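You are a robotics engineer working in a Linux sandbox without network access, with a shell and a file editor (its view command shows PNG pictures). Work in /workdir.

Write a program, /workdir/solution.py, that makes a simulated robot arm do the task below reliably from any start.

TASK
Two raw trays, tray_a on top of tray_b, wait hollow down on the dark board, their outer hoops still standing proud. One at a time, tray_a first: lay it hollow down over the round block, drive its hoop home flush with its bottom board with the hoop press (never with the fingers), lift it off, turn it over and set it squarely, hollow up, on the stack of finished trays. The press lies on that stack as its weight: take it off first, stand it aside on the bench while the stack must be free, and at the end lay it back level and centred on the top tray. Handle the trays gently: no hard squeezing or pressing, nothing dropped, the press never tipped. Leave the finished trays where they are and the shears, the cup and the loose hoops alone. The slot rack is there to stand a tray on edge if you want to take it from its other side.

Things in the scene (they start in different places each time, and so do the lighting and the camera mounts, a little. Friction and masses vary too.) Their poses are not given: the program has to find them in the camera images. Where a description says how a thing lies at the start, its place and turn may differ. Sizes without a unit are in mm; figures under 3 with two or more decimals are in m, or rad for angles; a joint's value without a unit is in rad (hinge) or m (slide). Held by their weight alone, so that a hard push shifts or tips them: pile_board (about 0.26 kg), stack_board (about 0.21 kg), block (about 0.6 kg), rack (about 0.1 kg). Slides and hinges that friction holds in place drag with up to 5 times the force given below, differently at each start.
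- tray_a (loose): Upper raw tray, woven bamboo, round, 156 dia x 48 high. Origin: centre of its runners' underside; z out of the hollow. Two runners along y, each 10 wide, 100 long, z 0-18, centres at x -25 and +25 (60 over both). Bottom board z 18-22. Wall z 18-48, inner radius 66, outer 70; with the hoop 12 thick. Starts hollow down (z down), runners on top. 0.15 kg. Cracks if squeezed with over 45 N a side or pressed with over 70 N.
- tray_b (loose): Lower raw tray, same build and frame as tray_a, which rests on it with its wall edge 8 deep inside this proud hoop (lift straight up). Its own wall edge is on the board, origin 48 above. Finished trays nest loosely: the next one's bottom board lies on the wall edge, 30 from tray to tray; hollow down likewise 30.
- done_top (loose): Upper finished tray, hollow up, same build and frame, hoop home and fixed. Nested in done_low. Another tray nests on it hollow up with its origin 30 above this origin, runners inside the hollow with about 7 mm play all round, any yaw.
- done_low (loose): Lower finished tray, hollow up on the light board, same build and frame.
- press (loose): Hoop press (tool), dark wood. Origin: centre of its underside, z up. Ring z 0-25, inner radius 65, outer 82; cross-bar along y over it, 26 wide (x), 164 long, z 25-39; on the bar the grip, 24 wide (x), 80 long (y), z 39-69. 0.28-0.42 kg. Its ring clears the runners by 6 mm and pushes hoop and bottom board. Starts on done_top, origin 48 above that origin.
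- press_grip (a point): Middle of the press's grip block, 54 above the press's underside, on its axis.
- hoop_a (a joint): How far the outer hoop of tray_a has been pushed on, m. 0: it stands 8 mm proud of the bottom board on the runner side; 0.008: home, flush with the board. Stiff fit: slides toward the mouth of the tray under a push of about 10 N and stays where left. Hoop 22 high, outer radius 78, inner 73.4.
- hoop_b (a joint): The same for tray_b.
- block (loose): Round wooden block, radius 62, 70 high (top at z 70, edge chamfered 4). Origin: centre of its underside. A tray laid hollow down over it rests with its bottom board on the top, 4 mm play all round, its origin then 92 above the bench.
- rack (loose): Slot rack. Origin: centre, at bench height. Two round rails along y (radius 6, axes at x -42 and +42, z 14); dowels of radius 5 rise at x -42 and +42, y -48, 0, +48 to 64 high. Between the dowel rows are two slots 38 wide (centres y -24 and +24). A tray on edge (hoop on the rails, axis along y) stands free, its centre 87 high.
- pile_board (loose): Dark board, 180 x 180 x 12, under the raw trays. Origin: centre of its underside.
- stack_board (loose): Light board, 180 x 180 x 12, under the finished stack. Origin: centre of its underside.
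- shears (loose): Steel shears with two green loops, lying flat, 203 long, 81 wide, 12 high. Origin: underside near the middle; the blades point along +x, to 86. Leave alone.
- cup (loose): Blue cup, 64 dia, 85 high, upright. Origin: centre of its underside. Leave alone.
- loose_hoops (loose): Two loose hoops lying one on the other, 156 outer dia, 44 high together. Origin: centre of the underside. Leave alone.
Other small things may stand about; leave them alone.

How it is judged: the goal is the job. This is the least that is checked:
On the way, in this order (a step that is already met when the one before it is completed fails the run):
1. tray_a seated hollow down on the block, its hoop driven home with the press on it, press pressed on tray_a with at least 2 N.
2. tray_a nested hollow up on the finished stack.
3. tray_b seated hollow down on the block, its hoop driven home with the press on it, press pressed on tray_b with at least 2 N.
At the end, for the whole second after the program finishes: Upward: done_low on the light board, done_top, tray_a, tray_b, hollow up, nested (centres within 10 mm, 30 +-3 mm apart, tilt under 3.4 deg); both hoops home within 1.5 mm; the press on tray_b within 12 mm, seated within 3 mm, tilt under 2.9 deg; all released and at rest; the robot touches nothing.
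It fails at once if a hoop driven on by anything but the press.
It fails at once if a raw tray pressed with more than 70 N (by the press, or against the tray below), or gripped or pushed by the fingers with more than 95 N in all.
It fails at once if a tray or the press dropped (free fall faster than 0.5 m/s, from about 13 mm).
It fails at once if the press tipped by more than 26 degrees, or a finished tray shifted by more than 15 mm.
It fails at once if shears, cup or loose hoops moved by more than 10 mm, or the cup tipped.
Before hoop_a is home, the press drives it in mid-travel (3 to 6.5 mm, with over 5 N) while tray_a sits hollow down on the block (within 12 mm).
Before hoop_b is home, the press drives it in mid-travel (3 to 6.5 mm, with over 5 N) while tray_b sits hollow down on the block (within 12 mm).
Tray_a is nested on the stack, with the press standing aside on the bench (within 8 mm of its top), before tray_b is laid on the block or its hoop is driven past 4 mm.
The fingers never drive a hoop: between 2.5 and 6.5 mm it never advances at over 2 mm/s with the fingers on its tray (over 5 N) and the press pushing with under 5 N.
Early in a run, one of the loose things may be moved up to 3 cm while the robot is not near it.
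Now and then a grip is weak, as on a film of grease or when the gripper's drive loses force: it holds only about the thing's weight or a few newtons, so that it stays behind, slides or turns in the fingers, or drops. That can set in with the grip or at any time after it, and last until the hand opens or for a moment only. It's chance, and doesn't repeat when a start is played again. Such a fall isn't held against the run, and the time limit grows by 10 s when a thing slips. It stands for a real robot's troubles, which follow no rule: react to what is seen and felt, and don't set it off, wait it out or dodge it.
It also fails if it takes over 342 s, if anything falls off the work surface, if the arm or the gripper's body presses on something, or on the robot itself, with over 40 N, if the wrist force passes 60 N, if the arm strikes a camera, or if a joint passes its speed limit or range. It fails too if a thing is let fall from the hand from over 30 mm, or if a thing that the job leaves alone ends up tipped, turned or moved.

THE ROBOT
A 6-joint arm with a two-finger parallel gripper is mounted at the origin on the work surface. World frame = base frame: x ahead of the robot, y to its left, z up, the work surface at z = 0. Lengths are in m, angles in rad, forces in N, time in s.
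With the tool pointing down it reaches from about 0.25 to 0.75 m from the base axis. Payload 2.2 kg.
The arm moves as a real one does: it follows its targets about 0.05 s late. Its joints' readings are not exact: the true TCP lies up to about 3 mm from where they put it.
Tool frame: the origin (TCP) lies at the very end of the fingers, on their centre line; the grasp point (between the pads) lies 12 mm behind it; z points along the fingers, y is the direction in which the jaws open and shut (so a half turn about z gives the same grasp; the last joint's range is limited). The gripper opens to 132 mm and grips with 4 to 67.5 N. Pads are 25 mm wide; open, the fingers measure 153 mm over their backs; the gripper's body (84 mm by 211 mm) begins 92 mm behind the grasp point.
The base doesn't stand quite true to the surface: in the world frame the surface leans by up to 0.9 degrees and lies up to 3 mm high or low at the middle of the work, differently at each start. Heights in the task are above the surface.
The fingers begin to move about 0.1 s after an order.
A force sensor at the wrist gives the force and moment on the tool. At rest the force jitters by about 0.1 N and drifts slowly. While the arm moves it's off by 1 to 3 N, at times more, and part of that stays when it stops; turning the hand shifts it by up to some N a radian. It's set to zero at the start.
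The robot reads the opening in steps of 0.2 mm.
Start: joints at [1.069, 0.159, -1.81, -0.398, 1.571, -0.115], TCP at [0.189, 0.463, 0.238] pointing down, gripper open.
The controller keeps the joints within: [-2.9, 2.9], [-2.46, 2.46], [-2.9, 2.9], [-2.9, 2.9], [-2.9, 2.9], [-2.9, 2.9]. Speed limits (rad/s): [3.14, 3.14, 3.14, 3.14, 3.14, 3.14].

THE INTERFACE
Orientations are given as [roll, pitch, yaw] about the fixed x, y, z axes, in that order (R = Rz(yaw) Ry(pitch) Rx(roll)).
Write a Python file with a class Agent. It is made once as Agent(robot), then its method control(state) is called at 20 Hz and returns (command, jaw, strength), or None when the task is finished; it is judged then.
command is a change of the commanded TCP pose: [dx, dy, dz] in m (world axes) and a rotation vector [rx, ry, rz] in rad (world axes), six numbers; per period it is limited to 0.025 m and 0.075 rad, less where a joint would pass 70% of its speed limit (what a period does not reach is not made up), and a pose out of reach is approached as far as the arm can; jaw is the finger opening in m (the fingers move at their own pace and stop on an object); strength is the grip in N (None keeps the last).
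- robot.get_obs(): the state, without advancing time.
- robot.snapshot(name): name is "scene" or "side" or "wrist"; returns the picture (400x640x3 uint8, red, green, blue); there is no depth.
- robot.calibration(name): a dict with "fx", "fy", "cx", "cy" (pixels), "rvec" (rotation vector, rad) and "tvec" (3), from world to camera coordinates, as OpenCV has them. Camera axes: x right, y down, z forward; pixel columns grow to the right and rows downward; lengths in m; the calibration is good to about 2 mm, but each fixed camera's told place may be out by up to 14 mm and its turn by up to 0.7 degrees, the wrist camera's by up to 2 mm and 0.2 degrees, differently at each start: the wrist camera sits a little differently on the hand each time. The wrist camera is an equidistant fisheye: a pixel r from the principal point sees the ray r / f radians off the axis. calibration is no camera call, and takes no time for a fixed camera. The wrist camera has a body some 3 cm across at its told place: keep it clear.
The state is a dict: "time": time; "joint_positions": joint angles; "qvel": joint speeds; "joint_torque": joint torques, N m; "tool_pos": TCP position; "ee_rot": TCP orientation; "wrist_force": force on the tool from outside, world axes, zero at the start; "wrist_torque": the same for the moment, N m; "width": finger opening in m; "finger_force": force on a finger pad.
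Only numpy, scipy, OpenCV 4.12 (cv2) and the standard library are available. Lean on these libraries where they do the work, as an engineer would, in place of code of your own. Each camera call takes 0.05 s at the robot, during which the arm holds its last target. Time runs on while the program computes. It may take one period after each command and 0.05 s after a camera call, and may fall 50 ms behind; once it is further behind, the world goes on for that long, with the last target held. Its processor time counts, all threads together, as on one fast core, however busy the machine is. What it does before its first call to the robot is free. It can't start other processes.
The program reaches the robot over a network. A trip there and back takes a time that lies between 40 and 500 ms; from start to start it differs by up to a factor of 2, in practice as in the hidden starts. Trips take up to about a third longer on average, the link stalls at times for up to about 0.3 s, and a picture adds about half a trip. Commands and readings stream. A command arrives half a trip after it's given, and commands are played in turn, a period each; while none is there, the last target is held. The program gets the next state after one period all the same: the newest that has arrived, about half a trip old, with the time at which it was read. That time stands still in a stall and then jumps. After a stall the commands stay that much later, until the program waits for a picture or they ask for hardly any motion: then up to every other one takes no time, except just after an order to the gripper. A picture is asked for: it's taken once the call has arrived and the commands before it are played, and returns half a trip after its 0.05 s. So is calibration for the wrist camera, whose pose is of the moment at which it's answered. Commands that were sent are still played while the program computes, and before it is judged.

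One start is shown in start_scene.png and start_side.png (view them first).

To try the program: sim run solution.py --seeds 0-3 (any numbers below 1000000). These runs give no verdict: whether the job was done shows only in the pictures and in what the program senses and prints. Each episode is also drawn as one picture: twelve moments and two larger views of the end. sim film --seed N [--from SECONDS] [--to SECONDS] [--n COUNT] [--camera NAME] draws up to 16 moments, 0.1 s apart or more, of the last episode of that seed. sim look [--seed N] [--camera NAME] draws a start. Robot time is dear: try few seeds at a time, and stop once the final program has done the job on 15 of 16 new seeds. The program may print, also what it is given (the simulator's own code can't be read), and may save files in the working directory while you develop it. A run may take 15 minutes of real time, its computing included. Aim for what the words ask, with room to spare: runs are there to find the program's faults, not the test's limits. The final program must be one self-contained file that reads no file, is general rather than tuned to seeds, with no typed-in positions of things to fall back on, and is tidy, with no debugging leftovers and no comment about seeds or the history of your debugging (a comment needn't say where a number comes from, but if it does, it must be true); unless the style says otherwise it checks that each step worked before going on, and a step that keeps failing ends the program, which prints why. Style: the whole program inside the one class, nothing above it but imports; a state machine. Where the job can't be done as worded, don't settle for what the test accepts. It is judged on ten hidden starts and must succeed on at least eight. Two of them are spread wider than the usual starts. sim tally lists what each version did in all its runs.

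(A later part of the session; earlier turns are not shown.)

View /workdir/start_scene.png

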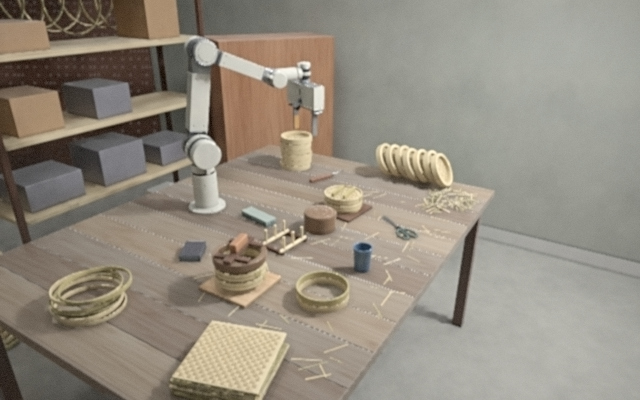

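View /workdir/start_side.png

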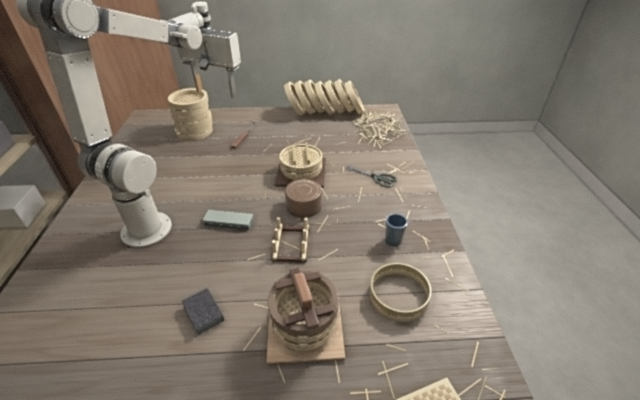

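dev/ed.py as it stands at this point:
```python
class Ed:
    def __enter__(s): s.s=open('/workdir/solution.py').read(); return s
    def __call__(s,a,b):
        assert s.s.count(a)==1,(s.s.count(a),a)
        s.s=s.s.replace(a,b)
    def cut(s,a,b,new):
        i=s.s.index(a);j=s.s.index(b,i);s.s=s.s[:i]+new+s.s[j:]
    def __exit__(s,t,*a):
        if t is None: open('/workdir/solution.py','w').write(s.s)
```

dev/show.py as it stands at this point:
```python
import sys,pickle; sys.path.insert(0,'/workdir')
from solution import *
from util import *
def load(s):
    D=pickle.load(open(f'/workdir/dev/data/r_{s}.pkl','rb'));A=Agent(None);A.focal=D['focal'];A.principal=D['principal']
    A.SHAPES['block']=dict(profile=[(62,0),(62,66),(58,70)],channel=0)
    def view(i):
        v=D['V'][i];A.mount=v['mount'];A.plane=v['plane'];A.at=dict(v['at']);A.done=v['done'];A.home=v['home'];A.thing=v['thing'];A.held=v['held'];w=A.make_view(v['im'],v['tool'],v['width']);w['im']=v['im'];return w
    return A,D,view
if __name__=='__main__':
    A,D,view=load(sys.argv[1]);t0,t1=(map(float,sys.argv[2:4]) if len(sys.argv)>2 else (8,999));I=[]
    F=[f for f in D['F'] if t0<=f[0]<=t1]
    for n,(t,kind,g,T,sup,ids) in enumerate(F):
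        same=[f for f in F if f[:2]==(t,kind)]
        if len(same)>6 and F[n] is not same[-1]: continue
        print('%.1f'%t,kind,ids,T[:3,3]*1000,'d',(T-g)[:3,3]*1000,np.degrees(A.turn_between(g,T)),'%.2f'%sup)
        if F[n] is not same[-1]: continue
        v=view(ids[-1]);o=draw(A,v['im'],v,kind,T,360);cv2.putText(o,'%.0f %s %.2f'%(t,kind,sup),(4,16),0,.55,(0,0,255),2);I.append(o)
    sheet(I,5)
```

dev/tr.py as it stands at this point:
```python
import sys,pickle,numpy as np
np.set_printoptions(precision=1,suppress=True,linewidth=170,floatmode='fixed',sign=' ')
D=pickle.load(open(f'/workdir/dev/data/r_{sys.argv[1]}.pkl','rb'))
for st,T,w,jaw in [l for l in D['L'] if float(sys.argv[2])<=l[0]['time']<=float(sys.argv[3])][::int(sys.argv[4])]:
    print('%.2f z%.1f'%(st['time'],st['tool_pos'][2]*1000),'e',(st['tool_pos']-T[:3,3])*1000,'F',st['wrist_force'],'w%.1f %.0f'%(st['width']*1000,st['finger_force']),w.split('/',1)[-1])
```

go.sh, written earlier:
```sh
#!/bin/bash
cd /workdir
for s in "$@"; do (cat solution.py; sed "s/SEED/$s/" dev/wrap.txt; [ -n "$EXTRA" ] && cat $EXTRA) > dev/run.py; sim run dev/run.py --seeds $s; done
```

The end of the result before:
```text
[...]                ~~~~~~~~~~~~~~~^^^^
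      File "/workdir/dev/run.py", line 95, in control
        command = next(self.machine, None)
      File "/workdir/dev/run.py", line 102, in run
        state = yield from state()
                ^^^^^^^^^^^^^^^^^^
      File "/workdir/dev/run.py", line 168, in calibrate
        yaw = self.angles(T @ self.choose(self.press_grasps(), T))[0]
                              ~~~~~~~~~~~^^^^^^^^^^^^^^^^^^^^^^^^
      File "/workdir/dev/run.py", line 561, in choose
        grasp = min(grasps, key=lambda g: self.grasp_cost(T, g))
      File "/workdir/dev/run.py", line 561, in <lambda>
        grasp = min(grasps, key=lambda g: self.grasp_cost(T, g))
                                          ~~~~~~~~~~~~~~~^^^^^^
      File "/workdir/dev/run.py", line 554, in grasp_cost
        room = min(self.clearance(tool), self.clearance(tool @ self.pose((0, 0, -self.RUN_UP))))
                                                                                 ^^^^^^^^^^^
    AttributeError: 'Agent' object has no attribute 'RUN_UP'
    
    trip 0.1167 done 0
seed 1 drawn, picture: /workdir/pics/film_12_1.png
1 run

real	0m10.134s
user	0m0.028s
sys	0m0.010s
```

```bash
cd /workdir/dev; python3 - <<'E'
from ed import Ed
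with Ed() as r:
    r("0.034, 30)}\n","0.034, 30)}\n    RUN_UP = 0.036\n")
E
cd ..; wc -l solution.py; grep -o "def [a-z_]*" solution.py | sort | uniq -d; cat > dev/t7.py <<'E'
from show import *
A,D,view=load(sys.argv[1]);V=[view(i) for i in range(4)]
grid, maps, seen = A.plan_view(V, *A.BENCH, 0.01)
odd = (abs(maps[..., 0]) > 0.11) | (maps[..., 1] > 0.09) | ~seen
odd = cv2.morphologyEx(odd.astype(np.uint8), cv2.MORPH_OPEN, np.ones((3, 3), np.uint8))
cv2.imwrite('m.png',cv2.resize(np.hstack([maps[...,3]**2*40,odd*255])[::-1].clip(0,255).astype('u1'),None,fx=1.6,fy=1.6))
E
python3 dev/t7.py 1;  time dev/go.sh 1
```

View /workdir/m.png

```text
1126 solution.py
def cost
seed 1: ran (249.12 s, 2.12 s of it while the program computed)
  peaks (forces smoothed over 0.04 s; joint_speed as a share of its limit): {'wrist_N': 23.55, 'joint_speed': 0.53}
  printed:
    6.5 spot 0.1301 [ 0.33 -0.45]
    11.0 mount [-0.41  0.  ] {'rack': [423.0, -162.0], 'block': [540.0, 138.0], 'pile': [521.0, 374.0], 'press': [549.0, -370.0], 'cup': [731.0, -130.0], 'stack': [549.0, -370.0], 'tray': [521.0, 374.0]}
    14.5 touch 3.7599
    15.9 grip 0.0798 50.1918
    18.4 held [-1.07 -0.67  0.  ] [ 0.   -0.   -0.02]
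    22.4 landed [0.56 0.21 3.1 ]
    30.6 touch 0.3517
    32.0 grip 0.0598 30.667
    35.2 held [-0.52 -1.63 -0.  ] [ 0.   -0.   -0.03]
    40.6 landed [ 0.82  0.52 -0.41]
    43 s, lay_tray: the tray is not seated on the block
    49.6 located [555.52 128.37  92.42] [ 0.01 -0.06 -1.  ] 0.711
    54.4 touch 3.6301
    55.8 grip 0.0798 51.499
    60.7 held [-1.02  0.77  0.  ] [ 0.   -0.    0.02]
    63.3 landed [ 0.58 -0.49  0.85]
    68.0 pressed 8.3933 8.3933 [1.54 8.19 8.19 7.96 7.86 8.04 8.16 8.14] [-5.96  0.02 20.01] [ 1.15  0.11 -8.39]
    72.7 held [ 0.37 -0.3   0.  ] [ 0.   -0.    0.02]
    75.6 landed [ 0.53 -1.27  0.64]
    84.6 touch 1.7431
    85.9 grip 0.0598 30.0081
    90.5 held [-1.41 -0.02 -0.  ] [-0.   -0.   -0.08]
    95.2 landed [ 0.49 -1.43  4.25]
    104.9 grip 0.0114 29.4438
    109.0 held [-0.04  0.14 -1.12] [0.05 0.35 0.53]
    114.9 landed [ 0.4  -0.8  -2.58]
    118 s, nest_tray: the tray is not nested squarely
    125.4 located [ 537.73 -366.08   70.88] [0.01 0.04 1.  ] 0.5715
    130.4 grip 0.0114 29.9999
    133.3 held [-0.72  0.31 -1.49] [-0.64 -0.23  0.25]
    138.6 landed [ 0.13 -0.09 -0.71]
    147.9 touch -1.117
    149.3 grip 0.0598 31.8711
    152.5 held [-1.28 -1.02 -0.  ] [-0.    0.   -0.03]
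    157.3 landed [ 0.44  0.3  -0.25]
    165.3 touch 3.1236
    166.6 grip 0.0798 53.9014
    172.1 held [-0.78 -0.02 -0.  ] [ 0. -0.  0.]
    175.2 landed [ 0.53  0.01 -0.46]
    179.3 pressed 7.932 7.4691 [ 7.99  8.02  8.22  7.84  8.07  7.99 14.95] [-4.89  1.57 19.57] [ 0.37 -0.05 -7.47]
    183.8 held [ 0.3  -0.22  0.  ] [ 0. -0. -0.]
    187.6 landed [-0.31 -0.17 -0.98]
    195.8 touch 0.8026
    197.1 grip 0.0598 33.4714
    201.6 held [ 0.03 -0.23 -0.  ] [0.  0.  0.1]
    207.4 landed [ 0.25 -0.16  1.09]
    217.2 grip 0.0114 29.4849
    221.3 held [ 0.51 -0.04 -1.77] [0.29 1.12 0.17]
    227.4 landed [ 0.28  0.17 -1.72]
    235.4 touch 2.3267
    236.7 grip 0.0798 55.0384
    241.1 held [ 2.44 -0.62  2.34] [0.01 8.66 0.  ]
    242.4 held [0.35 0.01 0.01] [-0.   -0.    0.04]
    244.5 landed [ 2.43 -1.85  4.07]
    Finished: both trays are on the stack, under the press.
    trip 0.14170000000001437 done 2
seed 1 drawn, picture: /workdir/pics/film_13_1.png
1 run

real	3m51.727s
user	0m0.032s
sys	0m0.010s
```

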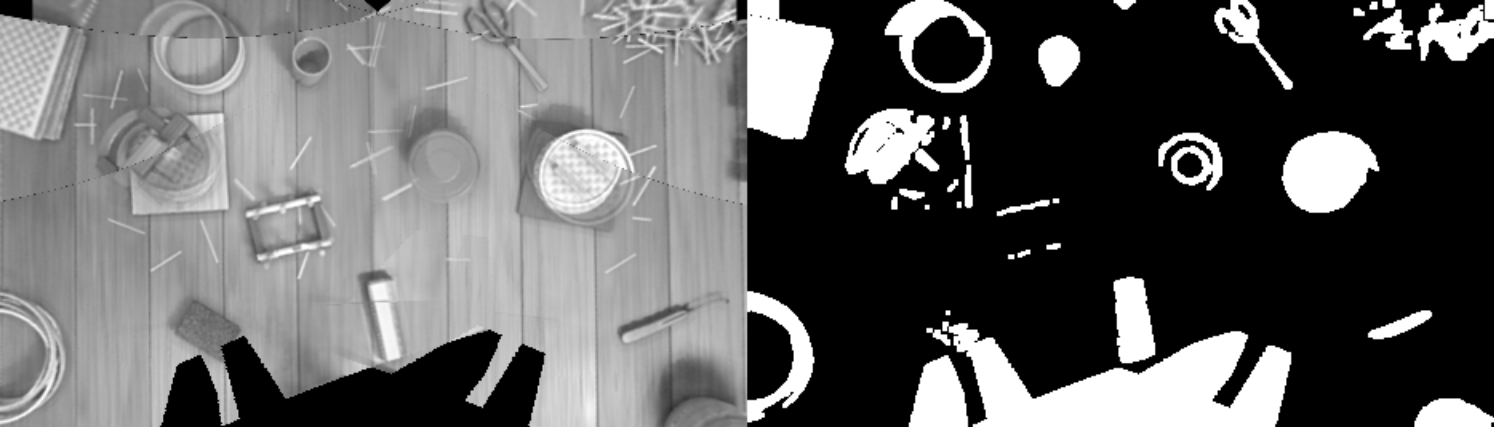

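```bash
cd /workdir; python3 dev/show.py 1 34 50 | tail -12; cp m.png a.png; python3 dev/show.py 1 76 120; cp m.png b.png; python3 dev/show.py 1 229 250; python3 -c "
import cv2,numpy as np
cv2.imwrite('m.png',np.vstack([cv2.imread(f+'.png') for f in 'abm']))"; python3 dev/tr.py 1 37.3 42.5 4; echo; python3 dev/tr.py 1 111.5 117 4; echo; python3 dev/tr.py 1 236.3 246.5 6
```

View /workdir/m.png

```text
35.2 raw [9] [391.6 175.3 141.5] d [1.7 0.1 0.1] [-0. -0.  0.] 0.88
35.2 raw [9] [391.6 175.3 141.4] d [ 1.7  0.1 -0. ] [ 0. -0.  0.] 0.88
35.2 block [9] [564.2 126.8   0.8] d [ 24.4 -11.4   0.8] [-0.1  0.6 -0. ] 0.99
43.4 raw [10] [554.8 128.   92.3] d [-10.2   0.7  -0. ] [-0.  -0.  -0.1] 0.91
49.6 disc [11, 12, 13] [557.1 124.7  39.6] d [ 4.2 -9.3 37.6] [-5.5 -2.4  0. ] 0.86
49.6 raw [11, 12, 13] [555.5 128.4  92.4] d [ 1.  -2.1 -6.9] [2.3 2.1 1.5] 0.71
49.6 block [12] [609.2 127.4   0.1] d [-34.  -15.4   0.4] [0. 0. 0.] 0.19
49.6 rack [13] [ 422.1 -161.3    3.2] d [ 1.5 -0.3  0.2] [-0.   0.   1.5] 0.79
79.1 stack [17] [ 548.6 -365.9   41.5] d [-2.7  0.1 -2.6] [-0.  -0.   0.6] 0.75
79.1 stack [17] [ 548.6 -365.9   41.5] d [-2.7  0.1 -2.6] [-0.  -0.   0.6] 0.75
81.2 tray [18] [555.8 130.4  92.5] d [0.2 2.1 0.1] [0.  0.  0.1] 0.90
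90.5 tray [19] [ 409.6 -217.2  187.1] d [0.2 0.4 1.6] [ 0.1 -0.   0. ] 0.81
90.5 tray [19] [ 409.7 -216.5  186.5] d [0.3 1.  1. ] [-0.  -0.1  0.1] 0.80
90.5 rack [19] [ 422.1 -158.2   -0.8] d [ 3.   9.1 -4. ] [0.  0.  1.8] 0.72
90.5 rack [19] [ 422.1 -158.2   -0.9] d [ 0.   3.1 -4. ] [0.  0.  0.3] 0.71
99.8 tray [20] [ 414.7 -213.8   91.9] d [3.9 1.1 1.2] [ 0.4 -0.1  0.3] 0.72
99.8 tray [20] [ 414.3 -214.4   91. ] d [3.6 0.2 4.6] [-7.6  1.8  0.3] 0.72
99.8 tray [20] [ 414.5 -214.1   91.5] d [ 3.7  0.8 -0.3] [ 2.4 -0.5  0.1] 0.69
99.8 tray [20] [ 414.5 -214.1   91.6] d [ 3.8  0.4 -3.5] [ 8.5 -2.   0.4] 0.73
99.8 tray [20] [ 414.6 -214.    91.7] d [3.8 0.9 2. ] [-1.5  0.3  0.2] 0.71
102.5 tray [20, 21] [ 414.2 -214.8   89.8] d [-0.3 -0.7 -1.7] [ 0.3 -0.1  0.3] 0.76
109.0 tray [22] [ 465.4 -229.8  112.9] d [-0.3 -0.3  1.1] [-0.3  0.3 -0.5] 0.85
118.3 stack [23] [ 538.3 -363.4   72.7] d [-10.3   2.6  -1.4] [-0.  -0.   1.1] 0.73
230.7 stack [42] [ 544.2 -363.4  102.4] d [-2.3  1.3 -1.6] [-0.  -0.   0.5] 0.83
232.6 press [43] [ 325.2 -456.3    1.7] d [-0.5 -2.1 -2.4] [-0.   0.   1.9] 0.59
232.6 press [43] [ 325.  -456.2    1.6] d [-6.7 -5.1 -2.4] [-0.  -0.  -0.1] 0.60
241.1 press [44] [ 544.4 -364.1  170.5] d [ 0.7  0.1 -1.8] [0.1 0.1 0. ] 0.62
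241.1 press [44] [ 544.6 -364.6  168.9] d [ 0.9 -0.4  4.6] [0.1 0.1 0. ] 0.66
241.1 press [44] [ 544.7 -364.6  168.2] d [ 1.  -0.5 11.8] [0. 0. 0.] 0.65
241.1 press [44] [ 542.2 -361.5  179.1] d [ 2.1 -1.8  6.3] [-0.2 -0.2  0. ] 0.62
241.1 press [44] [ 545.7 -365.6  170. ] d [-1.7  3.  -2.7] [-0. -0. -0.] 0.79
242.4 press [45] [ 545.4 -363.3  173.1] d [ 0.1 -0.1 -1.2] [ 0.  0. -0.] 0.78
242.4 press [45] [ 545.6 -363.5  174.3] d [ 0.2 -0.3 -0.1] [-0.  0. -0.] 0.78
247.6 press [46] [ 545.9 -366.6  147.9] d [ 1.7 -3.1 -4.1] [-0.  0. -0.] 0.74
37.31 z101.3 e [ 0.5  0.5  3.8] F [-0.6  1.3 -1.5] w60.0 22 lower/move
37.51 z97.9 e [ 0.4  0.5  3.8] F [-0.5  0.9 -1.1] w60.0 22 lower/move
37.71 z94.6 e [ 0.4  0.5  3.8] F [-0.9  1.2 -1.5] w60.0 22 lower/move
37.92 z91.1 e [ 0.4  0.5  3.6] F [-0.8  1.1 -1.2] w60.0 22 lower/move
38.12 z88.1 e [ 0.5  0.5  4.0] F [-1.1  1.2 -1.1] w60.0 22 lower/move
38.31 z84.8 e [ 0.4  0.4  4.0] F [-0.7  0.7 -1.4] w60.0 22 lower/move
38.51 z81.5 e [ 0.5  0.4  2.8] F [-0.6  1.0 -1.5] w60.0 22 lower/move
38.86 z78.4 e [ 0.3  0.4 -0.2] F [-0.8  1.0 -1.2] w60.0 22 lower/feel/advance
39.07 z78.4 e [ 0.3  0.4  0.5] F [-0.8  1.0 -1.2] w60.0 22 lower/feel/advance
39.25 z78.7 e [ 0.8  0.5  1.5] F [-0.9  1.1 -1.1] w60.0 22 lower/feel/advance
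39.47 z77.2 e [ 0.3  0.4  0.6] F [-1.0  1.1 -1.4] w60.0 22 lower/feel/advance
39.66 z76.6 e [ 0.4  0.4  0.7] F [-0.8  0.9 -1.3] w60.0 22 lower/feel/advance
39.85 z76.0 e [ 0.4  0.4  0.7] F [-0.9  1.1 -1.4] w60.0 22 lower/feel/advance
40.06 z75.4 e [ 0.4  0.4  0.7] F [-0.9  1.0 -1.5] w60.0 22 lower/feel/advance
40.24 z75.0 e [ 0.5  0.4  0.9] F [-0.7  1.2 -1.3] w60.0 22 lower/feel/advance
40.44 z74.3 e [ 0.5  0.4  0.9] F [-1.3  1.1  0.3] w60.0 22 lower/feel/advance
40.67 z74.3 e [ 1.1  0.6  0.0] F [-2.0  0.7  4.5] w60.0 22 release/wait
40.87 z74.4 e [ 1.3  0.7  0.0] F [-1.9  0.7  6.1] w60.0 22 release/wait
41.05 z74.4 e [ 1.4  0.6 -0.4] F [ 1.7  0.4  4.2] w75.3 2 release/move
41.24 z74.4 e [ 1.4  0.6 -3.1] F [ 1.9  0.3  3.9] w76.0 2 release/move
41.46 z74.2 e [ 0.3  0.5 -5.1] F [ 2.3  1.3  8.2] w76.0 4 release/move
41.65 z74.6 e [-2.0  0.2 -8.1] F [ 0.1  1.2  1.1] w76.0 1 release/move
41.87 z77.0 e [ -2.9   0.0 -20.6] F [-0.9  0.5 -0.3] w76.0 0 release/move
42.06 z90.3 e [ -1.0   0.2 -19.5] F [-0.9  0.7  0.3] w76.0 0 release/move
42.27 z108.7 e [ 0.7  0.6 -3.0] F [-0.5  1.0  1.0] w76.0 0 look_down/travel/move
42.46 z111.8 e [ 0.3  0.2 -3.4] F [-0.7  1.0 -0.0] w76.0 0 look_down/travel/move

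111.50 z115.3 e [-0.2 -1.6  3.1] F [-0.4  0.5 -1.5] w11.4 29 lower/move
111.72 z111.6 e [-0.2 -1.6  2.8] F [-0.8  0.7 -1.3] w11.4 29 lower/move
111.92 z108.2 e [-0.2 -1.6  0.6] F [-0.5  0.9 -1.0] w11.4 29 lower/feel/settle/wait
112.23 z106.0 e [-0.3 -1.5 -1.2] F [-0.7  0.7 -1.3] w11.4 29 lower/feel/advance
112.46 z106.0 e [-0.3 -1.6 -0.5] F [-0.9  0.9 -1.4] w11.4 29 lower/feel/advance
112.66 z106.0 e [ 0.0 -1.8  0.2] F [-0.5  0.7 -1.5] w11.4 29 lower/feel/advance
112.85 z104.5 e [-0.3 -1.5 -0.7] F [-0.8  0.8 -1.2] w11.4 29 lower/feel/advance
113.06 z103.9 e [-0.2 -1.6 -0.6] F [-0.7  1.1 -1.1] w11.4 29 lower/feel/advance
113.25 z103.3 e [ 0.3 -0.9 -0.4] F [-0.5  1.1 -1.3] w11.4 29 lower/feel/advance
113.46 z102.6 e [ 0.3 -0.8 -0.4] F [-0.6  1.0 -1.3] w11.4 29 lower/feel/advance
113.65 z102.0 e [ 0.3 -0.8 -0.4] F [-0.7  0.9 -1.2] w11.4 29 lower/feel/advance
113.85 z101.3 e [ 0.3 -0.8 -0.4] F [-0.9  0.7 -1.3] w11.4 29 lower/feel/advance
114.06 z100.6 e [ 0.3 -0.8 -0.4] F [-0.7  0.8 -1.1] w11.4 29 lower/feel/advance
114.25 z99.9 e [ 0.3 -0.8 -0.4] F [-0.7  0.8 -1.2] w11.4 29 lower/feel/advance
114.46 z99.2 e [ 0.3 -0.8 -0.4] F [-0.7  1.0 -1.0] w11.4 29 lower/feel/advance
114.63 z98.6 e [ 0.3 -0.8 -0.4] F [-0.7  0.8 -1.1] w11.4 29 lower/feel/advance
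114.86 z98.0 e [ 0.4 -0.8 -0.2] F [-1.1  1.0  0.2] w11.4 29 lower/feel/advance
115.06 z97.8 e [ 0.6 -1.0 -0.0] F [-1.3  1.3  2.6] w11.4 30 release/wait
115.25 z97.7 e [ 0.8 -1.2 -0.1] F [-0.3  1.4  3.9] w11.7 6 release/wait
115.44 z97.6 e [ 1.0 -1.2 -0.7] F [ 0.3  0.3  4.6] w33.2 2 release/move
115.66 z97.5 e [ 1.4 -0.3 -3.3] F [ 0.5  0.4  4.9] w33.9 2 release/move
115.85 z97.2 e [ 1.0  0.9 -5.3] F [ 1.1 -0.1  8.4] w33.9 4 release/move
116.06 z97.1 e [ 0.6  2.7 -8.6] F [ 0.5  0.1  6.7] w33.9 3 release/move
116.25 z96.7 e [  1.5   8.2 -22.9] F [-0.3  0.7  0.7] w34.1 1 release/move
116.44 z106.4 e [  1.2   8.1 -24.8] F [-1.2  0.6 -1.0] w34.1 0 release/move
116.65 z128.1 e [ 0.7 -0.2 -6.3] F [-0.5  0.7  0.6] w34.1 0 look_down/travel/move
116.85 z131.0 e [ -0.3  -1.0 -26.1] F [-0.5  1.1  0.0] w34.1 0 look_down/travel/move

236.33 z42.8 e [ 0.3  0.0 -2.6] F [ 0.3  2.8  9.8] w80.8 11 take_press/take_from_above/close/wait
236.78 z42.8 e [ 0.2 -0.0 -3.7] F [-0.5  0.8  7.4] w79.8 55 take_press/take_from_above/close/move
237.10 z43.0 e [-0.6  1.3 -7.3] F [-0.4  0.1 -0.2] w79.8 54 take_press/take_from_above/close/move
237.39 z46.9 e [-1.1  2.6 -8.7] F [-0.7  0.4 -3.4] w79.8 53 carry/travel/move
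237.69 z57.6 e [ -0.3   1.4 -24.6] F [-0.6  0.3 -4.2] w79.8 53 carry/travel/move
237.99 z87.8 e [  0.4   0.3 -23.7] F [-1.5  0.6 -4.4] w79.8 53 carry/travel/move
238.30 z117.8 e [  0.3   0.4 -23.1] F [-1.3  0.1 -3.3] w79.8 53 carry/travel/move
238.58 z145.5 e [  0.3   0.5 -24.7] F [-1.1  0.7 -4.3] w79.8 53 carry/travel/move
238.90 z176.5 e [  0.2   0.6 -22.7] F [-0.3  0.5 -4.0] w79.8 53 carry/travel/move
239.20 z204.5 e [ 0.4  0.3 -7.2] F [-1.1  0.7 -3.4] w79.8 53 carry/travel/move
239.49 z211.2 e [-15.0  -6.2  -0.6] F [-1.0  0.5 -3.8] w79.8 53 carry/travel/move
239.78 z215.1 e [-68.3 -30.5   3.4] F [-3.1 -0.7 -2.9] w79.8 53 carry/travel/move
240.10 z214.8 e [-65.5 -29.2   3.2] F [-1.0  0.6 -4.1] w79.8 53 carry/travel/move
240.39 z214.9 e [-33.6 -16.0   3.4] F [-0.5  1.1 -3.2] w79.8 53 carry/travel/move
240.70 z212.8 e [-0.4 -1.0  1.3] F [-0.2  1.1 -3.9] w79.8 53 carry/look/wait
241.32 z210.8 e [ -0.0   0.3 -14.2] F [-0.7  0.7 -3.6] w79.8 53 carry/travel/move
241.61 z222.7 e [-0.4  1.5  2.9] F [-0.9  0.4 -2.8] w79.8 53 carry/travel/move
241.90 z221.9 e [ 2.1  5.3  8.1] F [-0.9  0.5 -3.9] w79.8 53 carry/look/wait
242.44 z215.0 e [ 1.0  0.1  4.0] F [-0.8  0.2 -3.7] w79.8 53 lower/move
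242.76 z205.5 e [-0.2  0.1  4.9] F [-0.7  0.2 -2.5] w79.8 53 lower/move
243.04 z199.7 e [ 0.2 -0.1  2.6] F [-1.2  0.7 -0.5] w79.8 53 lower/move
243.53 z198.2 e [ 1.2 -0.9  1.6] F [ 0.7  0.8  6.5] w79.8 53 lower/feel/advance
243.82 z198.0 e [ 1.4 -1.0  2.4] F [ 0.8  1.0  6.4] w79.8 53 lower/feel/advance
244.12 z197.7 e [ 1.7 -1.3  3.1] F [ 0.8  0.7  7.5] w79.8 54 lower/feel/advance
244.42 z197.3 e [ 2.1 -1.5  3.8] F [ 1.3  0.7  8.3] w79.8 54 lower/feel/advance
244.72 z196.7 e [ 2.0 -1.4 -0.5] F [  1.1   0.7  10.0] w79.8 55 release/wait
245.02 z194.4 e [-0.6  0.7 -3.9] F [-1.0  0.2  0.1] w95.9 0 release/move
245.32 z194.7 e [-2.1  2.0 -7.4] F [-1.4  0.4 -0.3] w96.0 0 release/move
245.62 z200.2 e [-0.8  1.1 -7.9] F [-0.8  0.5 -0.1] w96.0 0 release/move
245.93 z211.6 e [ -2.0   2.5 -18.9] F [-1.1  0.9 -0.5] w96.0 0 release/move
246.22 z234.0 e [ 0.6  0.1 -4.7] F [-0.3  0.6  0.4] w96.0 0 look_down/travel/move
246.50 z240.1 e [  1.7  -1.7 -12.8] F [-1.4  1.0 -0.8] w96.0 0 look_down/travel/move
```

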